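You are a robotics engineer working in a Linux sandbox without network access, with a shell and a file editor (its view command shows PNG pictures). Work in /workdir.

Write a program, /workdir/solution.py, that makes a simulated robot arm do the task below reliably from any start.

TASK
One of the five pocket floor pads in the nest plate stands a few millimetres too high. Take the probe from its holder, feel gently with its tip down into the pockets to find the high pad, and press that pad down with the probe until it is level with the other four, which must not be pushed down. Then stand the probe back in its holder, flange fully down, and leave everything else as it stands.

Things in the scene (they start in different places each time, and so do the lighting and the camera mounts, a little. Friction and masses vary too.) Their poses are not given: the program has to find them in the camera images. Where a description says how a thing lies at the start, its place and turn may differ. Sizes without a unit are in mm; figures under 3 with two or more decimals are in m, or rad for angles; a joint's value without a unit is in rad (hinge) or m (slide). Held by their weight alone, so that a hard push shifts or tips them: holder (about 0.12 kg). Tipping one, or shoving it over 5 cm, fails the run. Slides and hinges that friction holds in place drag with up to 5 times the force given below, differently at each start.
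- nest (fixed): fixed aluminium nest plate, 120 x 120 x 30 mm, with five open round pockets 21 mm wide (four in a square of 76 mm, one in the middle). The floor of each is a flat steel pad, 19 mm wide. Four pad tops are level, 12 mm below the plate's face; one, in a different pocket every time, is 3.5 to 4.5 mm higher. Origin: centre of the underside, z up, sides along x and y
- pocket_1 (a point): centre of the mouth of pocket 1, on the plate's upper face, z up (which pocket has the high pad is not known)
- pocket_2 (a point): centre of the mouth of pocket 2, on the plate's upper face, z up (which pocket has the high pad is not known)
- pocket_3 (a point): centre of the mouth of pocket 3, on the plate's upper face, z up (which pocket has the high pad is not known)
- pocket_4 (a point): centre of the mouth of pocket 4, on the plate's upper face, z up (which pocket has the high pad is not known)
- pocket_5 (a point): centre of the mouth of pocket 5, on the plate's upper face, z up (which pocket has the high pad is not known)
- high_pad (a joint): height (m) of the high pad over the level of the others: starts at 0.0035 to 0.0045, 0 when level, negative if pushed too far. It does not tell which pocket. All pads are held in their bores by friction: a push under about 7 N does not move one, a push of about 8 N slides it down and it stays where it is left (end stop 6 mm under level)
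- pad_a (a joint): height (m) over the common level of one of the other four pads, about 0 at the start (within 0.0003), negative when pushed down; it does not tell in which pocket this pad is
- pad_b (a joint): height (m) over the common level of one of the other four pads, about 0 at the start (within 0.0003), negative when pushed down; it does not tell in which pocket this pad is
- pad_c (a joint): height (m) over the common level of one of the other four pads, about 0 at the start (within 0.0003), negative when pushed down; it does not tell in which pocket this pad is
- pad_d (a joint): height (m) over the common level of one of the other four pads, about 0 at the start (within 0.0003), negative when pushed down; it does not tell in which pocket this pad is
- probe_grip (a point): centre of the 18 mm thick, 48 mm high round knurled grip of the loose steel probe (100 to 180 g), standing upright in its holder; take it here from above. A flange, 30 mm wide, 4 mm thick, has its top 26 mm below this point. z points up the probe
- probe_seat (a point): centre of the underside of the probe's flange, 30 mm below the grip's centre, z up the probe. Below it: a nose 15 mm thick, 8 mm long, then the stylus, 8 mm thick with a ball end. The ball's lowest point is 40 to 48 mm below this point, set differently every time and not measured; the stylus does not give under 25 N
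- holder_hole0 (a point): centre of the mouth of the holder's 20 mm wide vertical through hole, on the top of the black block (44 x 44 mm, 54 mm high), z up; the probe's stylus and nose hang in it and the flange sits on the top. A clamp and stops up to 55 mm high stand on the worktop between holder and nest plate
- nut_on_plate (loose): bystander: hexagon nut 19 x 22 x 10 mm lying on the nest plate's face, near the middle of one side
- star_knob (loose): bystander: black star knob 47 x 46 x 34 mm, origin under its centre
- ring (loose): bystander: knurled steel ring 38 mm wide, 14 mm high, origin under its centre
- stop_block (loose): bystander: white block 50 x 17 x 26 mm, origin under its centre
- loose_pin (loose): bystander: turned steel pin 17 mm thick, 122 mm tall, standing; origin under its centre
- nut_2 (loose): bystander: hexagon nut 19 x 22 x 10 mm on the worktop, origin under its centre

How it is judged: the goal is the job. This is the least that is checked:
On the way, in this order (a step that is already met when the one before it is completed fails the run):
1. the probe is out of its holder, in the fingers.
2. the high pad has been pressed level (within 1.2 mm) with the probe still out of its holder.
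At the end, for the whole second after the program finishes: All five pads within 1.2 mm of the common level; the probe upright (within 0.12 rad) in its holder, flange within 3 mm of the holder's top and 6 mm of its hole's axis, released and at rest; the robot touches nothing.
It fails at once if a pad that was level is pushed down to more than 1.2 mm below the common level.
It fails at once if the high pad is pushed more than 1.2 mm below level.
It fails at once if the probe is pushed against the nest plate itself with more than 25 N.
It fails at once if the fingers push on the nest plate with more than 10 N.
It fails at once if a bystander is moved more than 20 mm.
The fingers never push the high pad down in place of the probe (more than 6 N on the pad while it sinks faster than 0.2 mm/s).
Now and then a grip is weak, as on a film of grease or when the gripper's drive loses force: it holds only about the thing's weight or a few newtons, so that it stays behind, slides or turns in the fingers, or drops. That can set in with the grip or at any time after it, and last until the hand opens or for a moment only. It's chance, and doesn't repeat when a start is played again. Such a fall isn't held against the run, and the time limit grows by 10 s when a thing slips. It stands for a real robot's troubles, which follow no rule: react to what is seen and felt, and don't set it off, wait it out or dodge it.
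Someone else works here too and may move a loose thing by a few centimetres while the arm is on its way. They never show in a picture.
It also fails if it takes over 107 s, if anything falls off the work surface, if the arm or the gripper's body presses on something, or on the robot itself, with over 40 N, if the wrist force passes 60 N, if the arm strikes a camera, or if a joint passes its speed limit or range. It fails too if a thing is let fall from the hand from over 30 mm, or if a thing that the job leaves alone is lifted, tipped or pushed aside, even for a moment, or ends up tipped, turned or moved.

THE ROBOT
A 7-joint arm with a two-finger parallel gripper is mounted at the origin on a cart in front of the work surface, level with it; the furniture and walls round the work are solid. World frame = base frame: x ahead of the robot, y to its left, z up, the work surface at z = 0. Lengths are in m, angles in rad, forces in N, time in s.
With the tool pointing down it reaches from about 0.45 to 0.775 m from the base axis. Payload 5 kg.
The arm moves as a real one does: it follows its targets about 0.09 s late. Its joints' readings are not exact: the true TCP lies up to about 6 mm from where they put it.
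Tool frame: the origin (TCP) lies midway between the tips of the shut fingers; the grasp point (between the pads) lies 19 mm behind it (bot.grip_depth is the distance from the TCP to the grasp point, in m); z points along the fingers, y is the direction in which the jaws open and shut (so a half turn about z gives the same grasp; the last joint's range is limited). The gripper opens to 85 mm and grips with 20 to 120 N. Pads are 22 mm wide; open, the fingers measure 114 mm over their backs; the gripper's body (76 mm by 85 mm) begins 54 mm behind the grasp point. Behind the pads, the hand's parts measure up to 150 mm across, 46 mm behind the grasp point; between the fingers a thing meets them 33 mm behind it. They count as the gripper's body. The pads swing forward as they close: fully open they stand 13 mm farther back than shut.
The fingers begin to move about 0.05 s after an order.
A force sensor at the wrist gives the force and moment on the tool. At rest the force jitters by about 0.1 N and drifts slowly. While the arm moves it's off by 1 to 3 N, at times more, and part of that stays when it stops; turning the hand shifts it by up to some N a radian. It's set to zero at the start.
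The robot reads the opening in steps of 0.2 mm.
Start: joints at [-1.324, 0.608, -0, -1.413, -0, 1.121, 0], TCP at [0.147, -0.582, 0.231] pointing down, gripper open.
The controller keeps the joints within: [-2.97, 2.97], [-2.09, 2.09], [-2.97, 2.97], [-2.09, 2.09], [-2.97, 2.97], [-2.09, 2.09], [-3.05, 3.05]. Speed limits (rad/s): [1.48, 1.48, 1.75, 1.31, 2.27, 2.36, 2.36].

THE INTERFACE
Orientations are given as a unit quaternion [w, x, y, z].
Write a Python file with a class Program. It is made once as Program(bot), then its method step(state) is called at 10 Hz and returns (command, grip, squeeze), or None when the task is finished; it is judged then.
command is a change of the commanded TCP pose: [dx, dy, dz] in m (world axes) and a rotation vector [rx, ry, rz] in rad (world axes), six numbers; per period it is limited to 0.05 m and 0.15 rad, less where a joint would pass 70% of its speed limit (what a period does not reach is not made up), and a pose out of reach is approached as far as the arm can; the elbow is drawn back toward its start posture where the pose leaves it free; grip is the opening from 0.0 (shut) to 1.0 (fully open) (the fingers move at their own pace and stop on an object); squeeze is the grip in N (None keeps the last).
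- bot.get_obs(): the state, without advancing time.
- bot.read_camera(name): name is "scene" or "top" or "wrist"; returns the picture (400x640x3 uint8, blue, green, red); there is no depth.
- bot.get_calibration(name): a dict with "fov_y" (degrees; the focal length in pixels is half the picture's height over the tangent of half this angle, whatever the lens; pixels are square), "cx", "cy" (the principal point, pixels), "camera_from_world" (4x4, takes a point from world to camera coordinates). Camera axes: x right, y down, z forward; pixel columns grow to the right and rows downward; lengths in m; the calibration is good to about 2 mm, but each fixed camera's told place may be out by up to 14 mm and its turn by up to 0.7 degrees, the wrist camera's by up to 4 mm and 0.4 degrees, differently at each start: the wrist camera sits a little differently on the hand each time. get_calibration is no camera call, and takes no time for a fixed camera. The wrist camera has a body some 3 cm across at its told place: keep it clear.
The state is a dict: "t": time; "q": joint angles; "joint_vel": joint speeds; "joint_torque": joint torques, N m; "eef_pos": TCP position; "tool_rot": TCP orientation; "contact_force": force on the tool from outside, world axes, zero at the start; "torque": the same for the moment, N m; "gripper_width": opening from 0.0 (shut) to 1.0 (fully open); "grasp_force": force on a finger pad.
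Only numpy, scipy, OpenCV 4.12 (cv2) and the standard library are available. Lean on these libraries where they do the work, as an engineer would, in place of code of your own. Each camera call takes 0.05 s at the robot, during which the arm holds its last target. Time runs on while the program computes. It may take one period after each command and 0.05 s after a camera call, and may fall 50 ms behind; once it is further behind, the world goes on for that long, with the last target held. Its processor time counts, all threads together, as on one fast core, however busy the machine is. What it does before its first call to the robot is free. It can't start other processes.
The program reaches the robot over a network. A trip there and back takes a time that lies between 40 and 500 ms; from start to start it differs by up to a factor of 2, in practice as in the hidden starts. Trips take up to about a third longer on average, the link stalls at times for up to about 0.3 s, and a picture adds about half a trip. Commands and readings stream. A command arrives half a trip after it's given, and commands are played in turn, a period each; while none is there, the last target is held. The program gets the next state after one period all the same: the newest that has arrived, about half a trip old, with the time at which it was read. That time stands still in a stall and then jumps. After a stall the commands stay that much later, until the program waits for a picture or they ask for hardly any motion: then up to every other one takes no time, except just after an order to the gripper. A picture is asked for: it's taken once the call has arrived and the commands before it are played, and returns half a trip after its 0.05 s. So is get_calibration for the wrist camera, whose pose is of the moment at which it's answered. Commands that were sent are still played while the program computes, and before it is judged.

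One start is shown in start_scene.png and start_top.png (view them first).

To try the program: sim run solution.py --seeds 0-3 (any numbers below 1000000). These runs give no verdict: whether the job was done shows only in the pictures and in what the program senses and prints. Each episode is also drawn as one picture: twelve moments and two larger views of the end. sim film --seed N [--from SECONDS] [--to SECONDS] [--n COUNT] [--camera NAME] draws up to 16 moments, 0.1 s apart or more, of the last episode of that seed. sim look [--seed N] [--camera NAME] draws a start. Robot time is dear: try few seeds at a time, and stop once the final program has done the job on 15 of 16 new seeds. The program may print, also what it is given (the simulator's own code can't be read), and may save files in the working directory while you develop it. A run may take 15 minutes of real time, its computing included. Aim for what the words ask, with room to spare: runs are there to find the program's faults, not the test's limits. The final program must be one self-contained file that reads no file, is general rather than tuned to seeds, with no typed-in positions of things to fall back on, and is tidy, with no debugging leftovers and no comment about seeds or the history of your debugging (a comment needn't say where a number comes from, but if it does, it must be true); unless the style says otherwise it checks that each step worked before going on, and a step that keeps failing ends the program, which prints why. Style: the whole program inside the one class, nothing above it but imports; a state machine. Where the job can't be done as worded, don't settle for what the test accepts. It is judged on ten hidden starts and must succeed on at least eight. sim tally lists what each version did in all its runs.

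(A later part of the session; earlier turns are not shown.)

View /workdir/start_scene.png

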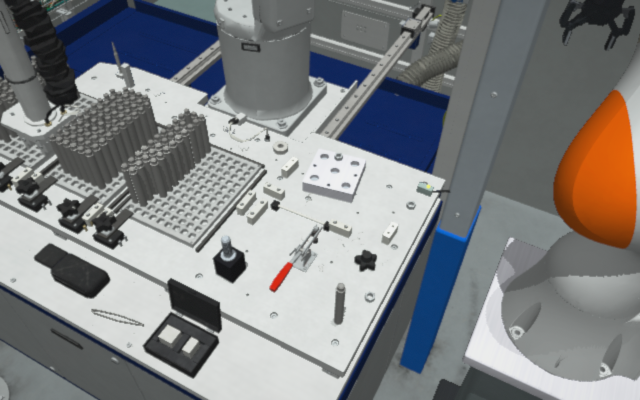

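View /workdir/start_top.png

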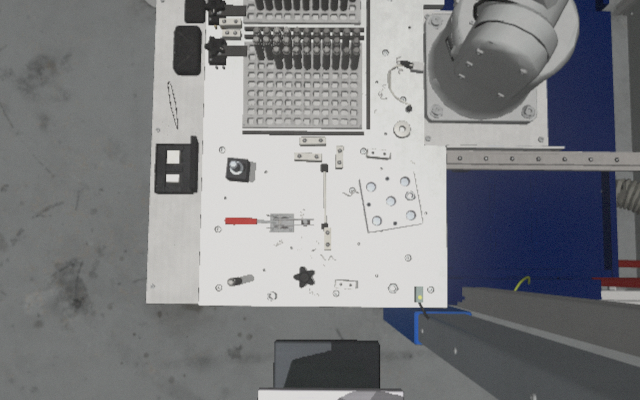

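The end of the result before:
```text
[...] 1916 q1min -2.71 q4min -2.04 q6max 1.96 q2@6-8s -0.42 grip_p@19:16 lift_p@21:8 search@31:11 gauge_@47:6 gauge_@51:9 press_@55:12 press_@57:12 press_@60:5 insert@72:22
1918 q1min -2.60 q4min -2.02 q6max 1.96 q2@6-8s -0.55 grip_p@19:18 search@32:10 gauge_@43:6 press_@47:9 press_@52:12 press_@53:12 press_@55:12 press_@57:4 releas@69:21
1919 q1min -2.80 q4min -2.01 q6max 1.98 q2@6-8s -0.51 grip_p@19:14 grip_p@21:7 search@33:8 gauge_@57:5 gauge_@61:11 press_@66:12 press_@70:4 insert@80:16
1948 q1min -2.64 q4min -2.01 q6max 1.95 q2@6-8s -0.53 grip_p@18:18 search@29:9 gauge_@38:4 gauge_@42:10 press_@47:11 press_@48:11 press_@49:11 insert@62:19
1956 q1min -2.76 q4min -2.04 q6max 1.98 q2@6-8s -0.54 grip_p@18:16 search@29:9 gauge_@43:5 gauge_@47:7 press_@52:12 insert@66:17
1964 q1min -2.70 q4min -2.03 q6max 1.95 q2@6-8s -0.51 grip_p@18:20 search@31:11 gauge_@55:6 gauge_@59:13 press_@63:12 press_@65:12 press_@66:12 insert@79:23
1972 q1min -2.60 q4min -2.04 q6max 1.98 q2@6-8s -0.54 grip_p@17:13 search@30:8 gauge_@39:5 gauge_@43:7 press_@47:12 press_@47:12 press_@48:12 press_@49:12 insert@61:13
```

```bash
cd /workdir; cat > dev/inj.py <<'E'

_W=Program
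class Program(_W):
    done=False;moved=False
    def slip(s,d):
        s.P('INJECT')
        yield from s.move(s.target+[0,0,-.0002],.02)
        s.opening=.0185;yield from s.wait(1)
        s.target[2]+=d;yield from s.wait(1)
        s.opening=0;yield from s.wait(6)
    def touch_face(s,p):
        yield from super().touch_face(p)
        if not s.done and MODE in('small','big') and (s.high is not None or MODE=='big'):
            s.done=True;yield from s.slip(.003 if MODE=='small' else .010)
    def state_carry_back(s):
        if MODE=='audit' and not s.moved:
            s.moved=True;o=[]
            for k in range(5):
                yield from s.hover(s.pockets()[k],s.face_z-.011);z=yield from s.feel(s.face_z-.013,.001,.00035);o.append(round((z-s.face_z+.012)*1e3,2))
            s.P('AUDIT%s'%[float(x) for x in o]);s.holder=s.holder+[.03,-.025]
        if MODE=='small' and not s.moved: s.moved=True;s.holder=s.holder+[-.035,.02]
        return (yield from super().state_carry_back())
    def state_approach_probe(s):
        if MODE=='big' and not s.moved: s.moved=True;s.holder=s.holder+[.035,.03]
        return (yield from super().state_approach_probe())
E
for m in small:15 big:12 audit:17; do (cat solution.py dev/wrap.py; echo "MODE='${m%:*}'"; cat dev/inj.py) > dev/i_${m%:*}.py; sim run dev/i_${m%:*}.py --seeds ${m#*:}; done
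```

```text
seed 15: ran (80.13 s, 0.78 s of it while the program computed)
  peaks (forces smoothed over 0.04 s; joint_speed as a share of its limit): {'wrist_N': 19.21, 'joint_speed': 0.7}
  printed:
    /workdir/dev/runs/r_2065.pk
    N0.77 | 0.0>swing_in | 8.3>calibrate | 9.2>approach_probe H0.99[599.7 150.3] F[599.6 149.7] H0.88[600.2 151.2] | 12.7>touch_flange feel=54.06 | 17.4>grip_probe
    | 18.6>lift_probe | 20.1>find_nest N0.88 nest[ 558. -121.] nut[ -1. -37.] | 22.4>resume | 22.4>search_pockets feel=74.96 feel=None | 34.0>search_pockets
    feel=None | 38.9>search_pockets feel=66.93 | 43.1>gauge_pad feel=74.93 INJECT GF63@47.6 GF0@47.7 GF97@47.9 | 48.2>press_pad [pad in pocket 2 stands 3.99 mm high]
    sl2.5/0.97 [the probe has shifted in the fingers] | 49.2>resume | 49.2>gauge_pad sl2.5/0.97 feel=77.43 sl2.5/0.97 sl2.5/0.97 feel=69.44 | 57.1>press_pad [pad in pocket 2 stands 4.01 mm high]
    press6N lean0.09 feel=65.64 sl2.5/0.97 [pad in pocket 2 stands 0.21 mm high] | 64.0>carry_back H0.97[599.7 150. ] H0.99[599.3 150.5] H0.97[599.1 150.8] sl2.5/0.97 | 70.0>insert_probe
    feel=57.4 sl2.5/0.97 | 75.6>release_probe | 76.2>inspect H0.99[599.8 149.8] F[599.6 150.4] [probe is back in its holder, pad is level] | 78.3>None
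seed 15 drawn, picture: /workdir/pics/film_37_15.png
1 run
seed 12: ran (99.97 s, 1.04 s of it while the program computed)
  peaks (forces smoothed over 0.04 s; joint_speed as a share of its limit): {'wrist_N': 20.01, 'joint_speed': 0.6}
  printed:
    /workdir/dev/runs/r_2086.pk
    N0.79 | 0.0>swing_in | 8.5>calibrate | 9.3>approach_probe H0.81[641.7 143.9] H0.99[641.4 142.9] F[641.4 142.7] H0.90[642.2 143.8] | 15.1>touch_flange
    feel=53.8 | 21.1>grip_probe | 22.5>lift_probe | 24.1>find_nest N0.88 nest[ 513. -115.] nut[ -1. -39.] | 26.7>resume | 26.7>search_pockets feel=75.79
    INJECT GF25@35.1 GF0@35.2 GF97@35.4 sl7.5/0.98 [the probe has slipped in the fingers] | 36.5>carry_back H1.00[641.3 143.2] H0.97[641.2 143.6] sl7.5/0.98 | 40.8>insert_probe
    feel=62.31 sl7.5/0.98 | 47.4>release_probe | 48.2>grip_probe | 49.9>lift_probe | 51.5>resume | 51.5>search_pockets feel=75.84 feel=None | 64.5>search_pockets
    feel=67.98 | 69.0>gauge_pad feel=75.73 | 73.8>press_pad [pad in pocket 1 stands 4.25 mm high] press12N lean0.09 feel=63.89 [pad in pocket 1 stands 0.16 mm high] | 83.7>carry_back
    H1.00[641.4 143.1] H0.97[641.3 143.4] | 88.2>insert_probe feel=54.6 | 94.9>release_probe | 95.7>inspect H0.99[641.4 142.6] F[641.5 142.8] [probe is back in its holder, pad is level] | 98.0>None
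seed 12 drawn, picture: /workdir/pics/film_38_12.png
1 run
seed 17: ran (88.98 s, 0.78 s of it while the program computed)
  peaks (forces smoothed over 0.04 s; joint_speed as a share of its limit): {'wrist_N': 13.96, 'joint_speed': 0.7}
  printed:
    /workdir/dev/runs/r_2108.pk
    N0.86 | 0.0>swing_in | 8.3>calibrate | 9.2>approach_probe H0.99[604.9 181.4] F[605.9 180.7] H0.82[605.9 182.4] | 12.6>touch_flange feel=53.93 | 17.3>grip_probe
    | 18.5>lift_probe | 20.1>find_nest N0.89 nest[ 523. -163.] nut[ -0. -38.] | 22.6>resume | 22.6>search_pockets feel=75.24 feel=None | 34.4>search_pockets
    feel=67.01 | 38.6>gauge_pad feel=75.2 | 42.6>press_pad [pad in pocket 1 stands 3.81 mm high] press13N lean0.24 feel=63.4 [pad in pocket 1 stands 0.20 mm high] | 51.5>carry_back
    feel=63.25 feel=63.37 feel=62.9 feel=63.74 feel=63.53 AUDIT[0.05, 0.17, -0.3, 0.53, 0.33] H0.98[605.5 181.7] H1.00[605.3 181.6] H0.97[605.3 182. ] | 78.9>insert_probe
    feel=54.65 | 84.3>release_probe | 84.9>inspect H0.99[605.6 181.1] F[605.1 180.4] [probe is back in its holder, pad is level] | 87.2>None
seed 17 drawn, picture: /workdir/pics/film_39_17.png
1 run
```

```bash
cd /workdir; PYTHONPATH=dev python3 - <<'E'
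from ed import Ed
rep=Ed()
rep.between("    def state_resume","    def state_search_pockets","")
rep('''is None else "resume"''','''is None else self.work_state()''')
rep('''        return "resume"''','''        return self.work_state()''')
rep('''"resume" if self.shifts''','''self.work_state() if self.shifts''')
rep('''    def report(self, text):''','''    def work_state(self):
        """The state in which the work at the nest is taken up."""
        return "search_pockets" if self.high is None else "gauge_pad"

    def report(self, text):''')
rep("        self.slide_score = max(scores)\n","")
rep("        self.mount = None ","        self.wrist = None               # the wrist camera's calibration\n        self.mount = None ")
rep("0.0025 < self.excess()","0.0015 < self.excess()")
rep.between('''        """Locates the holder from above and returns that view."""''',"    def confirm_holder",'''        """Locates the holder from above, from higher up if need be, and returns that view."""
        z = self.target[2]
        for _ in range(self.MAX_TRIES):
            place = self.viewpoint(self.holder)
            if self.holding:    # the stylus hangs low: keep it near the holder
                place = (place + self.holder) / 2
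            yield from self.move([*place, z], lean=0.0)
            view = yield from self.wrist_view()
            score, seen = self.find_holder(view)
            if score < 0.65:
                z = self.TRAVEL_Z + 0.10
                continue
            off_centre = np.linalg.norm(seen - self.holder)
            self.holder = seen
            if off_centre < 0.020:
                return view
        raise self.Trouble("holder not found in the wrist picture", None)

''')
rep("self.holder - 0.1, 55","self.holder - 0.115, 55")
rep("corner, (0.2, 0.2), top)","corner, (0.23, 0.23), top)")
rep('''        yield from self.move([*self.holder, self.target[2]])''','''        yield from self.move([*self.holder, self.TRAVEL_Z + self.slide])''')
E
cat > dev/t5.py <<'E'
import pickle,sys,cv2,numpy as np,glob,time
sys.path.insert(0,'.');from solution import Program
for f in sorted(glob.glob('dev/runs/*.pk')+glob.glob('dev/old/*.pk')):
    L,pics,w=pickle.load(open(f,'rb'));P=Program(None);n,im,c,st,ph,m=pics[0];v=P.make_view(im,c,c['camera_from_world'])
    plan=P.plan(v,*P.BENCH,.054);dark=np.clip((np.median(plan)-plan-.5)/.4,0,1);r=np.hypot(*np.mgrid[-45:46,-45:46])
    b,mi,a=(z/z.sum() for z in((r>17)&(r<22),r<13,(r>36)&(r<45)));sc=cv2.filter2D(dark,-1,b-.5*mi-a);_,s1,_,at=cv2.minMaxLoc(sc);cv2.circle(sc,at,40,0,-1)
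    s,nest,_=P.search_nest(v,*P.BENCH);s2=max(P.search_nest(v,(.38,-.06),(.44,.4))[0],P.search_nest(v,(.62,-.34),(.2,.4))[0])
    print(f[-7:-3],'holder %.2f next %.2f'%(s1,sc.max()),cv2.minMaxLoc(sc)[3],'nest %.2f next %.2f'%(s,s2))
E
python3 dev/t5.py; python3 -m pyflakes solution.py; awk 'length>105' solution.py
```

```text
1755 holder 0.62 next 0.30 (0, 552) nest 0.93 next 0.55
1757 holder 0.84 next 0.32 (301, 679) nest 0.90 next 0.54
1759 holder 0.76 next 0.25 (351, 284) nest 0.84 next 0.58
1760 holder 0.66 next 0.24 (360, 286) nest 0.82 next 0.55
1915 holder 0.78 next 0.22 (17, 389) nest 0.88 next 0.55
1916 holder 0.77 next 0.30 (0, 385) nest 0.89 next 0.56
1918 holder 0.76 next 0.27 (346, 291) nest 0.79 next 0.57
1919 holder 0.59 next 0.17 (264, 494) nest 0.83 next 0.54
1948 holder 0.75 next 0.32 (306, 679) nest 0.86 next 0.56
1956 holder 0.44 next 0.26 (0, 416) nest 0.77 next 0.56
1964 holder 0.70 next 0.29 (0, 551) nest 0.81 next 0.55
1972 holder 0.57 next 0.19 (0, 401) nest 0.86 next 0.57
2065 holder 0.44 next 0.26 (0, 416) nest 0.77 next 0.56
2086 holder 0.76 next 0.27 (346, 291) nest 0.79 next 0.57
2108 holder 0.57 next 0.19 (0, 401) nest 0.86 next 0.57
        return self.fit(view, lambda p: self.circle(p, self.FLANGE_R), guess, [0.001, 0.001, 0.003])[0][:2]
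```

```bash
cd /workdir; cat > dev/t5.py <<'E'
import pickle,sys,cv2,numpy as np,glob,time
sys.path.insert(0,'.');from solution import Program
out=[]
V=[]
for f in sorted(glob.glob('dev/runs/*.pk')+glob.glob('dev/old/*.pk')):
    L,pics,w=pickle.load(open(f,'rb'));V.append((f,pics[0][1],pics[0][2]))
for f in sorted(glob.glob('dev/g_*.pk')):
    d=pickle.load(open(f,'rb'));V.append((f,d['top'],d['top_cal']))
for f,im,c in V:
    P=Program(None);v=P.make_view(im,c,c['camera_from_world'])
    plan=P.plan(v,*P.BENCH,.054);dark=np.clip((np.median(plan)-plan-.5)/.4,0,1);r=np.hypot(*np.mgrid[-45:46,-45:46])
    b,mi,a=(z/z.sum() for z in((r>17)&(r<22),r<13,(r>36)&(r<45)));sc=cv2.filter2D(dark,-1,b-.5*mi-a);o=[]
    for k in range(4):
        _,s1,_,at=cv2.minMaxLoc(sc);cv2.circle(sc,at,60,0,-1);P.holder=np.array(P.BENCH[0])+np.array(at)/1000;t=time.time()
        s,h=P.find_holder(v);o.append('%.2f/%.2f d%.0f'%(s1,s,1e3*np.linalg.norm(h-P.holder)))
        if k==0:
            u=P.project(v,np.r_[P.holder,.054]);out.append(cv2.resize(cv2.getRectSubPix(im,(60,60),(float(u[0]),float(u[1]))),(240,240),interpolation=cv2.INTER_CUBIC))
    print(f[-7:-3],o,round(time.time()-t,3))
cv2.imwrite('dev/m.png',np.vstack([np.hstack(out[i:i+7]) for i in (0,7,14)]))
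E
python3 dev/t5.py
```

View /workdir/dev/m.png

```text
1755 ['0.62/0.99 d1', '0.30/0.38 d61', '0.21/0.53 d64', '0.19/0.99 d79'] 0.111
1757 ['0.84/0.99 d1', '0.32/0.51 d31', '0.24/0.61 d4', '0.20/0.56 d26'] 0.116
1759 ['0.76/0.99 d1', '0.25/0.57 d19', '0.22/0.64 d60', '0.20/0.74 d88'] 0.11
1760 ['0.66/0.99 d0', '0.24/0.61 d21', '0.24/0.53 d101', '0.21/0.76 d78'] 0.113
1915 ['0.78/0.99 d1', '0.22/0.53 d31', '0.18/0.51 d27', '0.14/0.51 d105'] 0.115
1916 ['0.77/0.99 d0', '0.30/0.69 d13', '0.22/0.51 d21', '0.19/0.52 d32'] 0.111
1918 ['0.76/0.99 d1', '0.27/0.60 d21', '0.22/0.55 d104', '0.20/0.45 d85'] 0.117
1919 ['0.59/0.99 d2', '0.14/0.55 d31', '0.13/0.98 d77', '0.12/0.43 d56'] 0.111
1948 ['0.75/0.99 d0', '0.32/0.53 d32', '0.27/0.57 d20', '0.21/0.55 d12'] 0.112
1956 ['0.44/0.99 d2', '0.26/0.51 d30', '0.19/0.39 d89', '0.17/0.62 d20'] 0.109
1964 ['0.70/0.99 d0', '0.29/0.39 d117', '0.26/0.54 d28', '0.23/0.49 d25'] 0.107
1972 ['0.57/0.98 d1', '0.19/0.58 d9', '0.15/0.59 d19', '0.14/0.54 d58'] 0.104
2065 ['0.44/0.99 d2', '0.26/0.51 d30', '0.19/0.39 d89', '0.17/0.62 d20'] 0.106
2086 ['0.76/0.99 d1', '0.27/0.60 d21', '0.22/0.55 d104', '0.20/0.45 d85'] 0.111
2108 ['0.57/0.98 d1', '0.19/0.58 d9', '0.15/0.59 d19', '0.14/0.54 d58'] 0.106
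_864 ['0.80/0.99 d1', '0.22/0.54 d11', '0.20/0.48 d34', '0.18/0.57 d73'] 0.107
_865 ['0.62/0.99 d1', '0.30/0.39 d61', '0.22/0.54 d64', '0.19/0.99 d79'] 0.105
_863 ['0.84/0.99 d1', '0.32/0.52 d32', '0.24/0.61 d5', '0.20/0.55 d26'] 0.113
_866 ['0.71/0.99 d0', '0.22/0.52 d31', '0.22/0.59 d24', '0.19/0.52 d76'] 0.107
_902 ['0.82/0.99 d1', '0.26/0.64 d21', '0.25/0.61 d54', '0.23/0.43 d94'] 0.108
_899 ['0.77/0.99 d0', '0.24/0.61 d19', '0.22/0.99 d89', '0.21/0.63 d61'] 0.109
```

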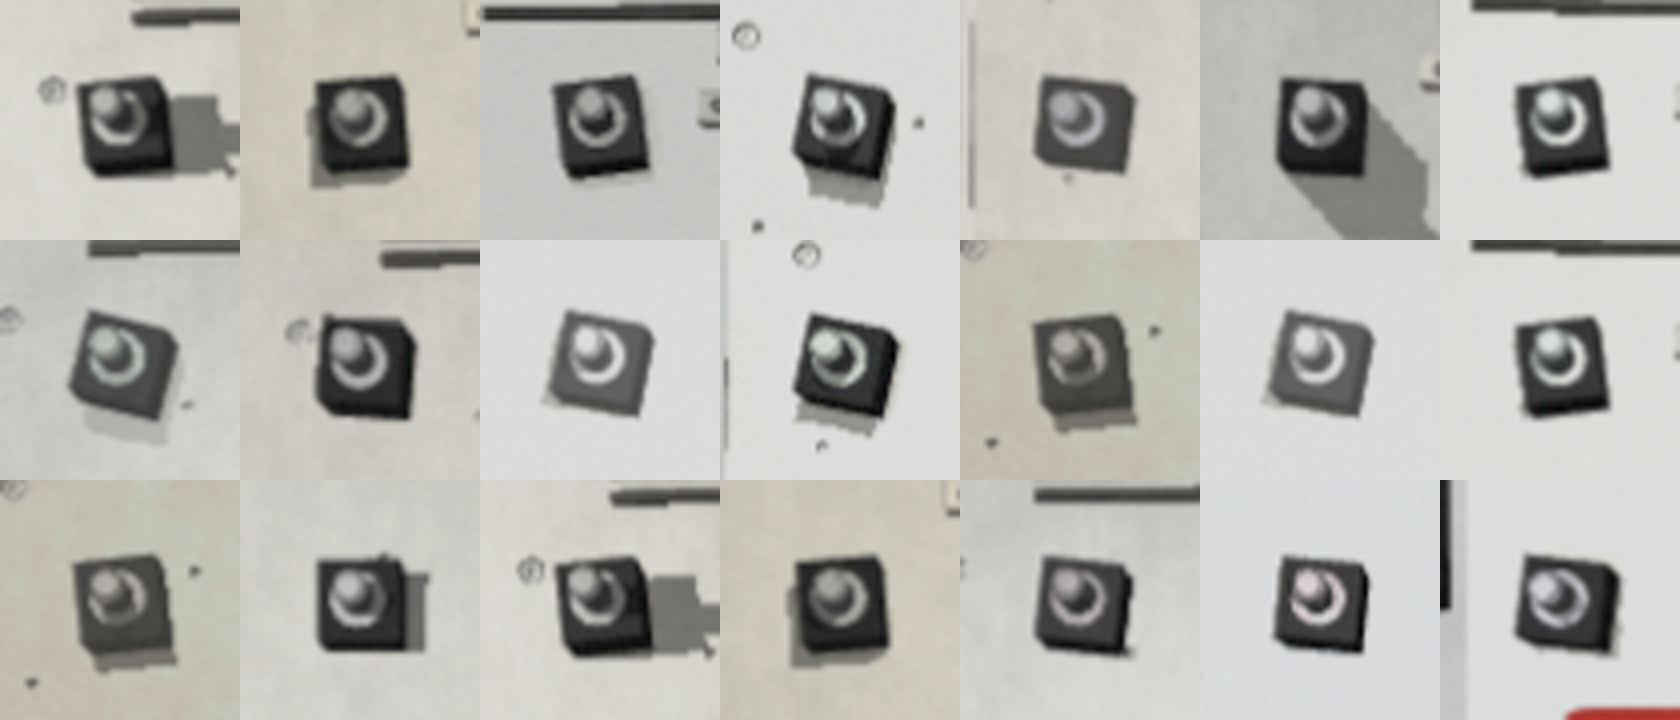

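```bash
cd /workdir; PYTHONPATH=dev python3 - <<'E'
from ed import Ed
rep=Ed()
rep('''"""The dark patch of the holder's size with the bright probe in its middle."""''','''"""The dark patch with a bright middle that has the holder's outline, or None."""''')
rep("plan - 0.5) / 0.4","plan - 0.3) / 0.4")
rep.between("        _, score, _, at = cv2.minMaxLoc(cv2.filter2D(dark","    def holder_edges",'''        patches = cv2.filter2D(dark, -1, block - 0.5 * middle - around)
        for _ in range(self.MAX_TRIES):
            at = cv2.minMaxLoc(patches)[3]
            score, centre = self.find_holder(view, self.BENCH[0] + np.array(at) / 1000)
            if score > 0.85:
                return centre
            cv2.circle(patches, at, 60, 0, -1)
        return None

''')
rep('''    def find_holder(self, view):
        """Score and centre of the best match of the holder's dark outline near its last place."""''','''    def find_holder(self, view, near):
        """Score and centre of the best match of the holder's dark outline near a place."""''')
rep("self.holder - 0.115, 55","near - 0.115, 55")
rep("np.r_[self.holder, yaw]","np.r_[near, yaw]")
rep("(points[:, :2] - self.holder)","(points[:, :2] - near)")
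rep.s=rep.s.replace("self.find_holder(view)","self.find_holder(view, self.holder)")
rep("if score < 0.65:","if score < 0.78:")
rep('''        if score < 0.4 or np.linalg.norm(seen - self.holder) > 0.006:
            if score >= 0.4:''','''        if score < 0.5 or np.linalg.norm(seen - self.holder) > 0.006:
            if score > 0.78:''')
rep('''        return self.fit(view, lambda p: self.circle(p, self.FLANGE_R), guess, [0.001, 0.001, 0.003])[0][:2]''','''        centre, _ = self.fit(view, lambda p: self.circle(p, self.FLANGE_R), guess,
                             [0.001, 0.001, 0.003])
        return centre[:2]''')
w=Ed('dev/wrap.py')
w("def find_holder(s,v):\n        r=super().find_holder(v)","def find_holder(s,*v):\n        r=super().find_holder(*v)")
E
python3 - <<'E'
import pickle,glob,sys,numpy as np
from solution import Program
for f in sorted(glob.glob('dev/runs/*.pk')+glob.glob('dev/old/*.pk')):
    L,pics,w=pickle.load(open(f,'rb'));P=Program(None);print(P.spot_holder(P.make_view(pics[0][1],pics[0][2],pics[0][2]['camera_from_world'])).round(3),end=' ')
E
echo; sim run solution.py --seeds 100-107
```

```text
[0.666 0.21 ] [0.592 0.159] [0.655 0.137] [0.638 0.194] [0.595 0.232] [0.612 0.137] [0.647 0.157] [0.663 0.191] [0.65  0.224] [0.603 0.162] [0.603 0.212] [0.594 0.195] [0.603 0.162] [0.647 0.157] [0.594 0.195] 
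seed 100: ran (75.78 s, 0.79 s of it while the program computed)
  peaks (forces smoothed over 0.04 s; joint_speed as a share of its limit): {'wrist_N': 16.95, 'joint_speed': 0.7}
  printed:
     50.9 s: pad in pocket 2 stands 3.86 mm high
     59.9 s: pad in pocket 2 stands 0.21 mm high
     74.0 s: probe is back in its holder, pad is level
seed 101: ran (70.49 s, 0.78 s of it while the program computed)
  peaks (forces smoothed over 0.04 s; joint_speed as a share of its limit): {'wrist_N': 19.67, 'joint_speed': 0.65}
  printed:
     45.4 s: pad in pocket 1 stands 3.89 mm high
     54.7 s: pad in pocket 1 stands 0.15 mm high
     68.6 s: probe is back in its holder, pad is level
seed 102: ran (85.1 s, 0.91 s of it while the program computed)
  peaks (forces smoothed over 0.04 s; joint_speed as a share of its limit): {'wrist_N': 19.06, 'joint_speed': 0.7}
  printed:
     59.2 s: pad in pocket 3 stands 3.70 mm high
     68.6 s: pad in pocket 3 stands -0.01 mm high
     83.2 s: probe is back in its holder, pad is level
seed 103: ran (85.19 s, 0.92 s of it while the program computed)
  peaks (forces smoothed over 0.04 s; joint_speed as a share of its limit): {'wrist_N': 17.81, 'joint_speed': 0.55}
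  printed:
     60.8 s: pad in pocket 4 stands 3.80 mm high
     69.9 s: pad in pocket 4 stands 0.11 mm high
     83.4 s: probe is back in its holder, pad is level
seed 104: ran (74.28 s, 0.81 s of it while the program computed)
  peaks (forces smoothed over 0.04 s; joint_speed as a share of its limit): {'wrist_N': 18.28, 'joint_speed': 0.7}
  printed:
     50.6 s: pad in pocket 3 stands 4.07 mm high
     59.6 s: pad in pocket 3 stands 0.14 mm high
     72.5 s: probe is back in its holder, pad is level
seed 105: ran (66.15 s, 0.92 s of it while the program computed)
  peaks (forces smoothed over 0.04 s; joint_speed as a share of its limit): {'wrist_N': 16.38, 'joint_speed': 0.57}
  printed:
     43.1 s: pad in pocket 1 stands 3.81 mm high
     52.0 s: pad in pocket 1 stands 0.20 mm high
     64.4 s: probe is back in its holder, pad is level
seed 106: ran (88.29 s, 0.78 s of it while the program computed)
  peaks (forces smoothed over 0.04 s; joint_speed as a share of its limit): {'wrist_N': 20.69, 'joint_speed': 0.7}
  printed:
     21.9 s: the grip did not hold on lifting
     63.5 s: pad in pocket 3 stands 4.26 mm high
     72.8 s: pad in pocket 3 stands 0.10 mm high
     86.5 s: probe is back in its holder, pad is level
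seed 107: ran (73.52 s, 0.78 s of it while the program computed)
  peaks (forces smoothed over 0.04 s; joint_speed as a share of its limit): {'wrist_N': 19.49, 'joint_speed': 0.7}
  printed:
     48.8 s: pad in pocket 2 stands 4.24 mm high
     58.0 s: pad in pocket 2 stands 0.24 mm high
     71.7 s: probe is back in its holder, pad is level
seed 100 drawn, picture: /workdir/pics/film_47_100.png
seed 101 drawn, picture: /workdir/pics/film_47_101.png
seed 102 drawn, picture: /workdir/pics/film_47_102.png
seed 103 drawn, picture: /workdir/pics/film_47_103.png
seed 104 drawn, picture: /workdir/pics/film_47_104.png
seed 105 drawn, picture: /workdir/pics/film_47_105.png
seed 106 drawn, picture: /workdir/pics/film_47_106.png
seed 107 drawn, picture: /workdir/pics/film_47_107.png
8 run
```

```bash
cd /workdir; sim run solution.py --seeds 108-115
```

View /workdir/pics/film_47_106.png

```text
seed 108: ran (77.07 s, 0.79 s of it while the program computed)
  peaks (forces smoothed over 0.04 s; joint_speed as a share of its limit): {'wrist_N': 15.92, 'joint_speed': 0.7}
  printed:
     52.2 s: pad in pocket 3 stands 4.22 mm high
     61.6 s: pad in pocket 3 stands 0.16 mm high
     75.3 s: probe is back in its holder, pad is level
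seed 109: ran (84.99 s, 0.79 s of it while the program computed)
  peaks (forces smoothed over 0.04 s; joint_speed as a share of its limit): {'wrist_N': 21.37, 'joint_speed': 0.7}
  printed:
     58.1 s: pad in pocket 3 stands 3.87 mm high
     68.0 s: pad in pocket 3 stands 0.10 mm high
     83.0 s: probe is back in its holder, pad is level
seed 110: ran (78.34 s, 0.92 s of it while the program computed)
  peaks (forces smoothed over 0.04 s; joint_speed as a share of its limit): {'wrist_N': 18.57, 'joint_speed': 0.67}
  printed:
     53.6 s: pad in pocket 3 stands 4.39 mm high
     63.1 s: pad in pocket 3 stands 0.14 mm high
     76.6 s: probe is back in its holder, pad is level
seed 111: ran (85.53 s, 0.79 s of it while the program computed)
  peaks (forces smoothed over 0.04 s; joint_speed as a share of its limit): {'wrist_N': 16.7, 'joint_speed': 0.7}
  printed:
     19.1 s: the grip is weak
     60.8 s: pad in pocket 4 stands 3.89 mm high
     70.0 s: pad in pocket 4 stands 0.04 mm high
     83.8 s: probe is back in its holder, pad is level
seed 112: ran (90.73 s, 0.91 s of it while the program computed)
  peaks (forces smoothed over 0.04 s; joint_speed as a share of its limit): {'wrist_N': 18.64, 'joint_speed': 0.7}
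  printed:
     64.9 s: pad in pocket 4 stands 4.08 mm high
     74.7 s: pad in pocket 4 stands 0.12 mm high
     88.8 s: probe is back in its holder, pad is level
seed 113: ran (60.71 s, 0.78 s of it while the program computed)
  peaks (forces smoothed over 0.04 s; joint_speed as a share of its limit): {'wrist_N': 18.77, 'joint_speed': 0.69}
  printed:
     36.5 s: pad in pocket 0 stands 4.18 mm high
     45.8 s: pad in pocket 0 stands 0.08 mm high
     59.0 s: probe is back in its holder, pad is level
seed 114: ran (82.07 s, 0.81 s of it while the program computed)
  peaks (forces smoothed over 0.04 s; joint_speed as a share of its limit): {'wrist_N': 15.27, 'joint_speed': 0.62}
  printed:
     19.7 s: the grip is weak
     56.2 s: pad in pocket 3 stands 4.08 mm high
     65.6 s: pad in pocket 3 stands 0.16 mm high
     80.2 s: probe is back in its holder, pad is level
seed 115: ran (59.72 s, 0.77 s of it while the program computed)
  peaks (forces smoothed over 0.04 s; joint_speed as a share of its limit): {'wrist_N': 15.32, 'joint_speed': 0.7}
  printed:
     36.3 s: pad in pocket 0 stands 4.10 mm high
     45.1 s: pad in pocket 0 stands 0.30 mm high
     58.0 s: probe is back in its holder, pad is level
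seed 108 drawn, picture: /workdir/pics/film_55_108.png
seed 109 drawn, picture: /workdir/pics/film_55_109.png
seed 110 drawn, picture: /workdir/pics/film_55_110.png
seed 111 drawn, picture: /workdir/pics/film_55_111.png
seed 112 drawn, picture: /workdir/pics/film_55_112.png
seed 113 drawn, picture: /workdir/pics/film_55_113.png
seed 114 drawn, picture: /workdir/pics/film_55_114.png
seed 115 drawn, picture: /workdir/pics/film_55_115.png
8 run
```

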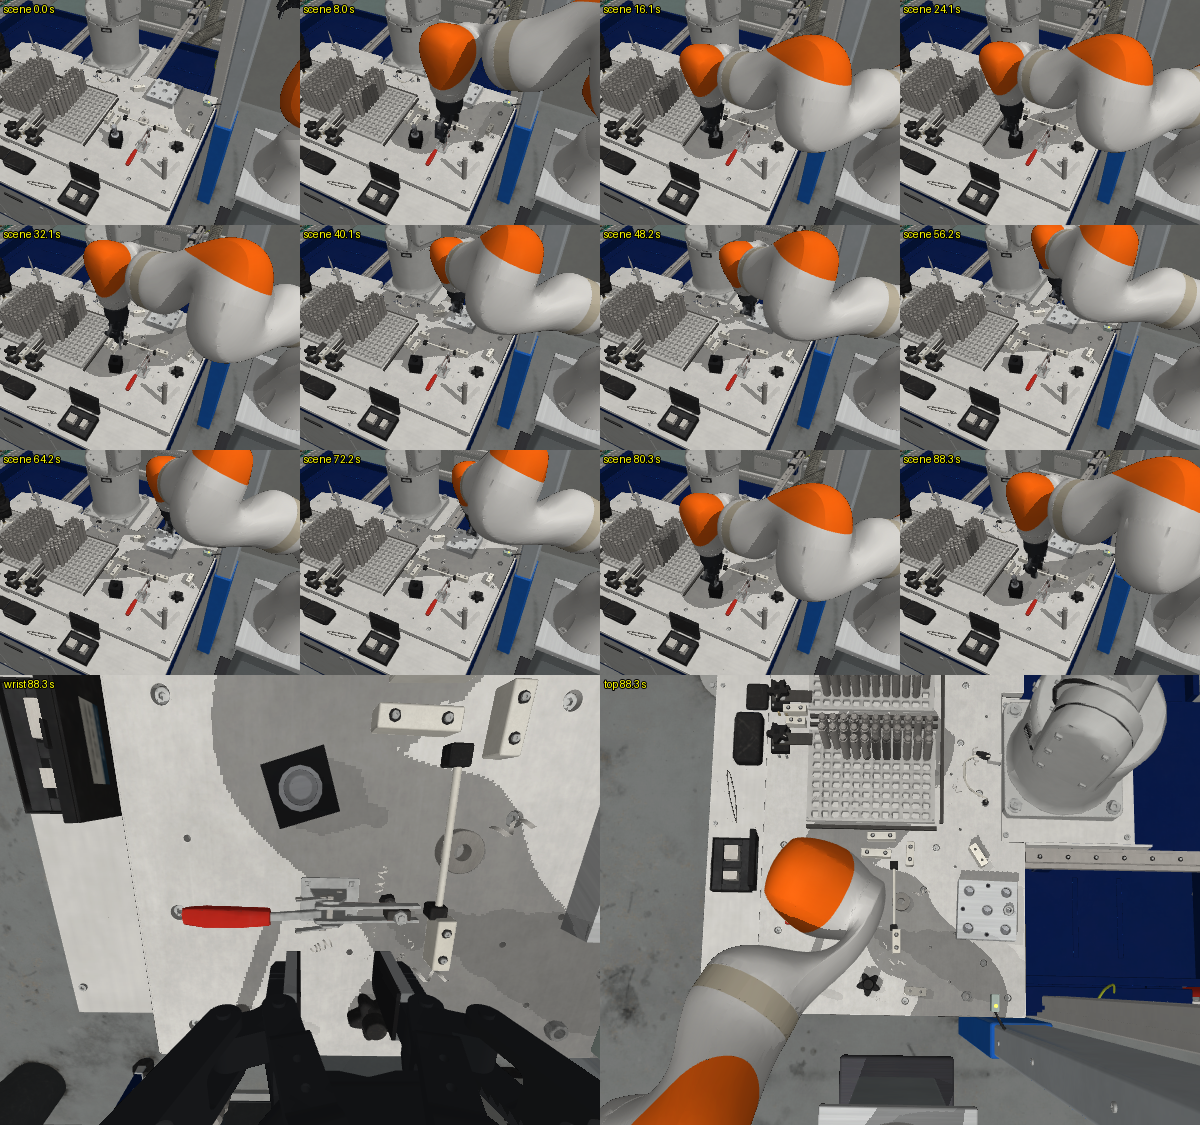

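```bash
cd /workdir; python3 - <<'E'
import cv2,glob,numpy as np
o=[]
for s in range(100,116):
    im=cv2.imread(glob.glob('pics/film_*_%d.png'%s)[0])
    o.append(np.hstack([im[60:215,80:235],im[510:665,980:1135],cv2.resize(im[720:850,235:365],(155,155))]))
cv2.imwrite('dev/m.png',np.vstack([np.hstack(o[i:i+4]) for i in range(0,16,4)]))
E
sim tally; sed -n 1,345p solution.py
```

View /workdir/dev/m.png

```text
version 1, dev/grab.py: 6 runs, on seeds 0-5; peak wrist force 0 N, highest fall 0 mm, largest shift of a thing to be left alone 0 mm
version 2, dev/e1.py: 3 runs, on seeds 0,4-5; peak wrist force 1 N, highest fall 0 mm, largest shift of a thing to be left alone 0 mm
version 3, dev/e2.py: 2 runs, on seeds 0-1; peak wrist force 15 N, highest fall 0 mm, largest shift of a thing to be left alone 0 mm
version 4, dev/logged.py: 4 runs, on seeds 0-3; peak wrist force 8 N, highest fall 0 mm, largest shift of a thing to be left alone 0 mm
version 5, dev/logged.py: 1 runs, on seeds 0; peak wrist force 28 N, highest fall 0 mm, largest shift of a thing to be left alone 0 mm
version 6, dev/logged.py: 8 runs, on seeds 1-8; peak wrist force 21 N, highest fall 0 mm, largest shift of a thing to be left alone 0 mm
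version 7, dev/logged.py: 4 runs, on seeds 1-2,7,9; peak wrist force 23 N, highest fall 0 mm, largest shift of a thing to be left alone 0 mm
version 8, dev/logged.py: 8 runs, on seeds 10-17; peak wrist force 22 N, highest fall 0 mm, largest shift of a thing to be left alone 0 mm
version 9, dev/i_small.py: 1 runs, on seeds 15; peak wrist force 19 N, highest fall 0 mm, largest shift of a thing to be left alone 0 mm
version 10, dev/i_big.py: 1 runs, on seeds 12; peak wrist force 20 N, highest fall 0 mm, largest shift of a thing to be left alone 0 mm
version 11, dev/i_audit.py: 1 runs, on seeds 17; peak wrist force 14 N, highest fall 0 mm, largest shift of a thing to be left alone 0 mm
version 12, solution.py as it stands: 16 runs, on seeds 100-115; peak wrist force 21 N, highest fall 0 mm, largest shift of a thing to be left alone 0 mm
import cv2
import numpy as np
from scipy.ndimage import gaussian_filter1d, map_coordinates
from scipy.optimize import minimize
from scipy.spatial.transform import Rotation


class Program:
    """Finds the high pad of the nest plate by touch and presses it level.

    A state machine: every state_* method is a generator that yields once per
    control period and returns the name of the next state (None to finish).
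    The hand points down with the camera on its far side (+x). At the nest it
    leans about the probe's ball, so that the elbow stays clear of the cell's
    corner post. Positions are those of the TCP of the upright hand with the
    ball in the same place, as the joints tell them. Units: m, rad, N, s.
    """

    # Parts
    FACE_Z = 0.030
    POCKET_R = 0.0105
    POCKET_DEPTH = 0.012
    POCKETS = 0.038 * np.array([[0, 0], [1, 1], [1, -1], [-1, -1], [-1, 1]])
    HOLDER_Z = 0.054
    HOLDER_HALF = 0.022
    FLANGE_Z = 0.058
    FLANGE_R = 0.015
    GRIP_R = 0.009
    NOSE_LENGTH = 0.008
    STYLUS_RANGE = (0.040, 0.048)

    # Robot
    PERIOD = 0.1
    FULL_OPENING = 0.085
    SQUEEZE = 100.0
    TOOL_STIFFNESS = 25e3       # N/m, from the joint readings to the probe's tip
    TOTAL_STIFFNESS = 20e3      # N/m, from the commanded pose to the probe's tip
    TCP_TO_BALL = np.array([0.0, 0.0, 0.045])
    WRIST_TO_BALL = 0.345

    # Cell
    BENCH = ((0.38, -0.34), (0.44, 0.68))   # corner and size of the area searched
    MIN_AZIMUTH = -0.235        # of the wrist, for the post and the first joint's range
    FOLDED = (0.18, 0.48)       # radius and height at which the hand passes the post

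    # Working values
    TRAVEL_Z = 0.140
    HOP_HEIGHT = 0.017          # of the tip over the face, to clear the nut
    TOUCH_FORCE = 1.8
    BUMP_FORCE = 12.0
    PRESS_LIMIT = 50.0
    LEVEL_TOLERANCE = 0.00045
    SHIFT_TOLERANCE = 0.00055   # of the probe in the fingers, before it is gauged anew
    MAX_SLIDE = 0.006           # of the probe in the fingers, before it is gripped anew
    MAX_TRIES = 6

    class Trouble(Exception):
        """A step went wrong: Trouble(reason, state that deals with it)."""

    def __init__(self, bot):
        self.bot = bot
        self.state = None
        self.target = None              # wanted TCP position
        self.yaw = None                 # wanted direction of the tool's x axis
        self.lean = 0.0                 # wanted lean of the hand toward +y
        self.sent = None                # position and rotation commanded so far
        self.opening = self.FULL_OPENING
        self.action = self.state_survey()
        self.troubles = {}
        self.given_up = False

        self.wrist = None               # the wrist camera's calibration
        self.mount = None               # camera from tool
        self.holder = None              # x, y
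        self.nest = None                # x, y
        self.nest_yaw = None            # known once the wrist camera has seen the nest
        self.nest_lean = 0.0
        self.nut = None                 # x, y

        self.seat_z = None              # fingertips on the flange of the seated probe
        self.holding = False
        self.knurl = None               # the grip's look just after it was taken
        self.slide = 0.0                # how far it has slid out of the fingers since
        self.askew = False              # it no longer looks as it did
        self.shifts = 0                 # how often it has moved in this grip

        self.face_z = None              # probe's tip on the plate's face
        self.face_slide = None          # the slide at which face_z holds; None if out of date
        self.unfelt = list(range(len(self.POCKETS)))
        self.high = None                # index of the pocket with the high pad
        self.pad_z = None               # probe's tip on the high pad
        self.presses = 0
        self.levelled = False

    # ---------------------------------------------------------------- machine

    def step(self, state):
        self.state = state
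        if self.target is None:
            self.adopt_pose()
            self.yaw = self.sent[1].as_euler("xyz")[2]
        if self.holding and self.width() < self.GRIP_R:
            self.holding = False
            self.enter(self.handle("the probe has left the fingers", "lost_probe"))
        while self.action is not None:
            try:
                next(self.action)
            except StopIteration as finished:
                self.enter(finished.value)
            except self.Trouble as trouble:
                self.enter(self.handle(*trouble.args))
            else:
                return self.command(), self.opening / self.FULL_OPENING, self.SQUEEZE
        return None

    def command(self):
        rotation = Rotation.from_euler("xzx", [np.pi, self.yaw, -self.lean])
        position = self.target - self.TCP_TO_BALL - rotation.apply(self.TCP_TO_BALL)
        (last_position, last_rotation), self.sent = self.sent, (position, rotation)
        return np.r_[position - last_position, (rotation * last_rotation.inv()).as_rotvec()]

    def enter(self, name):
        self.action = getattr(self, "state_" + name)() if name else None

    def handle(self, reason, remedy):
        """Picks the state after a trouble; one that keeps coming ends the job."""
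        self.report(reason)
        self.troubles[reason] = self.troubles.get(reason, 0) + 1
        if remedy and self.troubles[reason] < self.MAX_TRIES:
            return remedy
        self.report("giving up: " + reason)
        tidy_up = self.holding and not self.given_up
        self.given_up = True
        return "carry_back" if tidy_up else None

    def work_state(self):
        """The state in which the work at the nest is taken up."""
        return "search_pockets" if self.high is None else "gauge_pad"

    def report(self, text):
        print(f"{self.state['t']:5.1f} s: {text}")

    # ----------------------------------------------------------------- states

    def state_survey(self):
        """Finds the holder and the nest roughly, from above."""
        yield
        view = self.top_view()
        self.holder = self.spot_holder(view)
        score, self.nest, _ = self.search_nest(view, *self.BENCH)
        if self.holder is None or score < 0.6:
            raise self.Trouble("holder or nest not seen from above", "survey")
        return "swing_in"

    def state_swing_in(self):
        """Folds the arm to pass the cell's corner post, and unfolds it over the bench.

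        Unfolding from well to the left brings the elbow out on the side away from the post.
        """
        x, y, z = self.target
        azimuth = np.arctan2(y, x)
        goal = self.viewpoint(self.holder)
        folded_radius, folded_z = self.FOLDED
        legs = np.array([(np.hypot(x, y), azimuth, z, self.yaw),
                         (folded_radius, azimuth, folded_z, 0.0),
                         (folded_radius, 0.65, folded_z, 0.0),
                         (np.hypot(*goal), np.arctan2(goal[1], goal[0]), self.TRAVEL_Z, 0.0)])
        for start, end, duration, lag in zip(legs, legs[1:], (2.6, 1.8, 3.4), (1, 1, 3)):
            for share in self.ease(duration):
                radius, azimuth, z, self.yaw = start + np.power(share, [1, lag, 1, 1]) * (end - start)
                self.target = np.array([radius * np.cos(azimuth), radius * np.sin(azimuth), z])
                if np.linalg.norm(self.state["contact_force"]) > self.BUMP_FORCE:
                    raise self.Trouble("the way to the bench is blocked", None)
                yield
        return "calibrate"

    def state_calibrate(self):
        """Corrects the wrist camera's place by where it sees the open fingers."""
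        view = yield from self.wrist_view()
        yield from self.wait(2)
        yield from self.catch_up()
        fits = [self.fit(self.in_tool_frame(view), self.finger_edges, [0.0, 0.0, z],
                         [0.002] * 3, (3.0, 1.5, 0.8)) for z in (-0.006, -0.003, 0.0, 0.003)]
        shift, score = max(fits, key=lambda fit: fit[1])
        if score < 0.15 or np.abs(shift).max() > 0.009:
            yield from self.move(self.target + [0.02, 0.0, 0.0])
            raise self.Trouble("fingers not found in the wrist picture", "calibrate")
        self.mount[:3, 3] += self.mount[:3, :3] @ shift
        return "approach_probe"

    def state_approach_probe(self):
        """Locates the probe and lowers the open fingers around its grip."""
        self.opening = 0.050
        yield from self.rise(self.TRAVEL_Z)
        view = yield from self.look_at_holder()
        probe = self.find_flange(view)
        if probe is None:
            raise self.Trouble("no probe standing in the holder", "lost_probe")
        yield from self.move([*probe, self.TRAVEL_Z])
        yield from self.confirm_holder("approach_probe")
        yield from self.settle()
        yield from self.move([*probe, self.FLANGE_Z + 0.009], 0.10, remedy="approach_probe")
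        return "touch_flange"

    def state_touch_flange(self):
        """Sets the fingertips on the flange, so that it takes the pressing load."""
        self.opening = 0.024
        yield from self.wait(3)
        touch = yield from self.feel(self.FLANGE_Z - 0.009, 0.004, 0.0011)
        if touch is None:
            raise self.Trouble("flange not felt under the fingertips", "approach_probe")
        self.seat_z = touch
        return "grip_probe"

    def state_grip_probe(self):
        yield from self.move([*self.target[:2], self.seat_z + 0.0003], 0.03)
        self.opening = 0.0
        yield from self.wait(5)
        self.knurl = self.knurl_profile((yield from self.wrist_view()))
        yield
        if not 0.013 < self.width() < 0.021:
            raise self.Trouble("the fingers did not close on the grip", "approach_probe")
        if not self.grip_is_firm():
            raise self.Trouble("the grip is weak", "release_probe")
        self.holding, self.slide, self.shifts = True, 0.0, 0
        self.face_slide = None
        return "lift_probe"

    def state_lift_probe(self):
        yield from self.move([*self.target[:2], self.TRAVEL_Z], 0.10)
        self.measure_slide((yield from self.wrist_view()))
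        if self.askew or self.slide > 0.002 or not self.grip_is_firm():
            raise self.Trouble("the grip did not hold on lifting", "insert_probe")
        return "find_nest" if self.nest_yaw is None else self.work_state()

    def state_find_nest(self):
        """Locates the pockets, and the nut between them, with the wrist camera."""
        x, y = self.viewpoint(self.nest + [0.03, 0.0])
        yield from self.rise(self.TRAVEL_Z)
        yield from self.move([x, max(y, x * np.tan(self.MIN_AZIMUTH)), self.TRAVEL_Z], lean=0.0)
        view = yield from self.check_probe()
        score, centre, yaw = self.search_nest(view, self.nest - 0.1, (0.2, 0.2))
        if score < 0.6:
            raise self.Trouble("nest not found in the wrist picture", "find_nest")
        pose, _ = self.fit(view, self.pocket_edges, [*centre, self.FACE_Z, yaw],
                           [0.001, 0.001, 0.002, 0.02])
        self.nest, self.nest_yaw = pose[:2], pose[3]
        self.nut = self.find_nut(view, pose[2])
        x, y = self.pockets().T
        beyond = np.max(x * np.tan(self.MIN_AZIMUTH) - y)
        self.nest_lean = np.arcsin(max(beyond, 0.0) / self.WRIST_TO_BALL)
        return self.work_state()

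    def state_search_pockets(self):
        """Feels into one pocket after another, to a depth that only the high pad reaches."""
        if not self.unfelt:
            self.unfelt = list(range(len(self.POCKETS)))
            self.face_slide = None
            raise self.Trouble("no high pad felt in any pocket", "search_pockets")
        if self.face_slide is None:
            yield from self.touch_face(self.unfelt[0])
        touch = yield from self.touch_pad(self.unfelt[0], self.POCKET_DEPTH - 0.0022)
        if touch is None:
            self.unfelt.pop(0)
            return "search_pockets"
        self.high, self.pad_z = self.unfelt.pop(0), touch
        return "gauge_pad"

    def state_gauge_pad(self):
        """Measures the pad against the face right beside its pocket."""
        if self.face_slide is None:
            self.pad_z = None
        else:
            yield from self.check_probe()
        yield from self.touch_face(self.high)
        if self.pad_z is None:
            self.pad_z = yield from self.touch_pad(self.high, self.POCKET_DEPTH + 0.001)
        if self.pad_z is None or not (self.presses or 0.0015 < self.excess() < 0.0055):
            self.high = None
            raise self.Trouble("the pad's height is not that of the high pad", "search_pockets")
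        return "press_pad"

    def state_press_pad(self):
        """Presses, unloads and measures again until the pad is level."""
        level = self.face_z - self.POCKET_DEPTH
        bottom = None
        while True:
            self.report(f"pad in pocket {self.high} stands {1000 * self.excess():.2f} mm high")
            if self.excess() < self.LEVEL_TOLERANCE or self.presses == self.MAX_TRIES:
                break
            yield from self.hover(self.pockets()[self.high], self.pad_z + 0.0007)
            self.presses += 1
            bottom = yield from self.press(level, None if bottom is None else bottom - self.excess())
            yield from self.move([*self.target[:2], level + 0.0012], 0.02)
            self.pad_z = yield from self.feel(level - 0.0008, 0.001, 0.00035)
            yield from self.move([*self.target[:2], self.target[2] + 0.0005], 0.02)
            yield from self.check_probe()
            if self.pad_z is None:
                raise self.Trouble("the pad is not felt after pressing", "gauge_pad")
        if abs(self.excess()) > 2 * self.LEVEL_TOLERANCE:
            raise self.Trouble("the pad does not come level", None)
        self.levelled = True
        return "carry_back"

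    def state_carry_back(self):
        """Brings the probe over the holder, wherever that stands now."""
        yield from self.rise(self.TRAVEL_Z + self.slide)
        yield from self.look_at_holder()
        yield from self.move([*self.holder, self.TRAVEL_Z + self.slide])
        self.measure_slide((yield from self.confirm_holder("carry_back")))
        return "insert_probe"

    def state_insert_probe(self):
        """Lowers the probe until its flange is felt to sit on the holder."""
        reach = self.STYLUS_RANGE[1] if self.askew else self.NOSE_LENGTH
        entry = min(self.seat_z + self.slide + reach + 0.0025, self.target[2])
        yield from self.move([*self.target[:2], entry], 0.08, remedy="carry_back")
        touch = yield from self.feel(self.seat_z - 0.004, 0.004, 0.0011)
        self.measure_slide((yield from self.wrist_view()))
        if touch is None or touch > self.seat_z + self.slide + self.NOSE_LENGTH / 2:
            raise self.Trouble("the probe does not seat in the holder", "carry_back")
        return "release_probe"

    def state_release_probe(self):
        self.holding = False
        self.opening = 0.036
        for _ in range(15):
            yield
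            if self.width() > 0.030:
                return "inspect" if self.levelled or self.given_up else "grip_probe"
        raise self.Trouble("the fingers do not open", "release_probe")

    def state_inspect(self):
        """Withdraws and checks that the probe stands in its holder."""
        yield from self.rise(self.TRAVEL_Z)
        view = yield from self.look_at_holder()
        if self.find_flange(view) is None:
            raise self.Trouble("no probe standing in the holder", "lost_probe")
        self.report("probe is back in its holder" + (", pad is level" if self.levelled else ""))
        return None

    def state_lost_probe(self):
        """Looks whether the probe has stayed in, or fallen back into, its holder."""
        self.opening = 0.050
        yield from self.wait(4)
```

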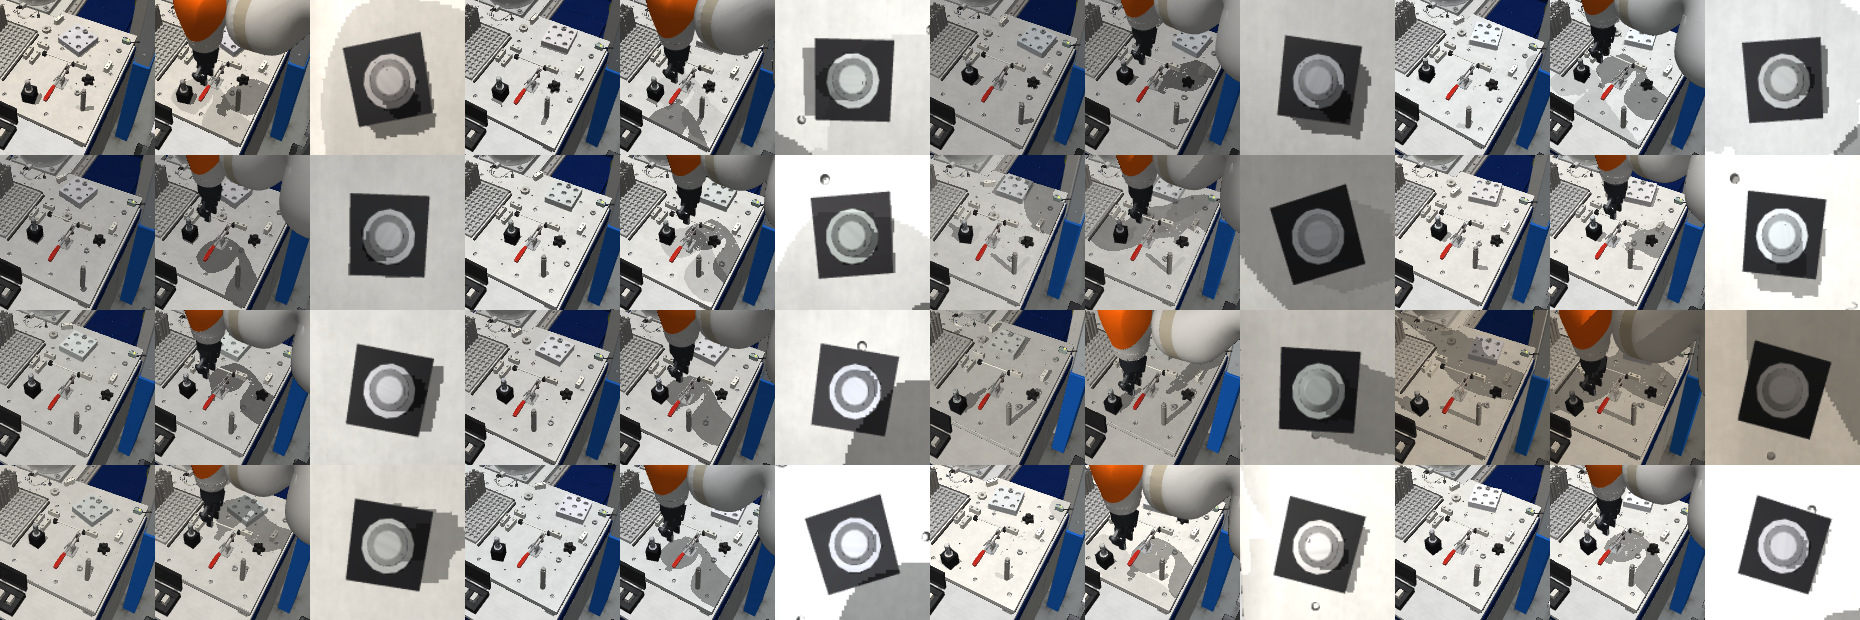

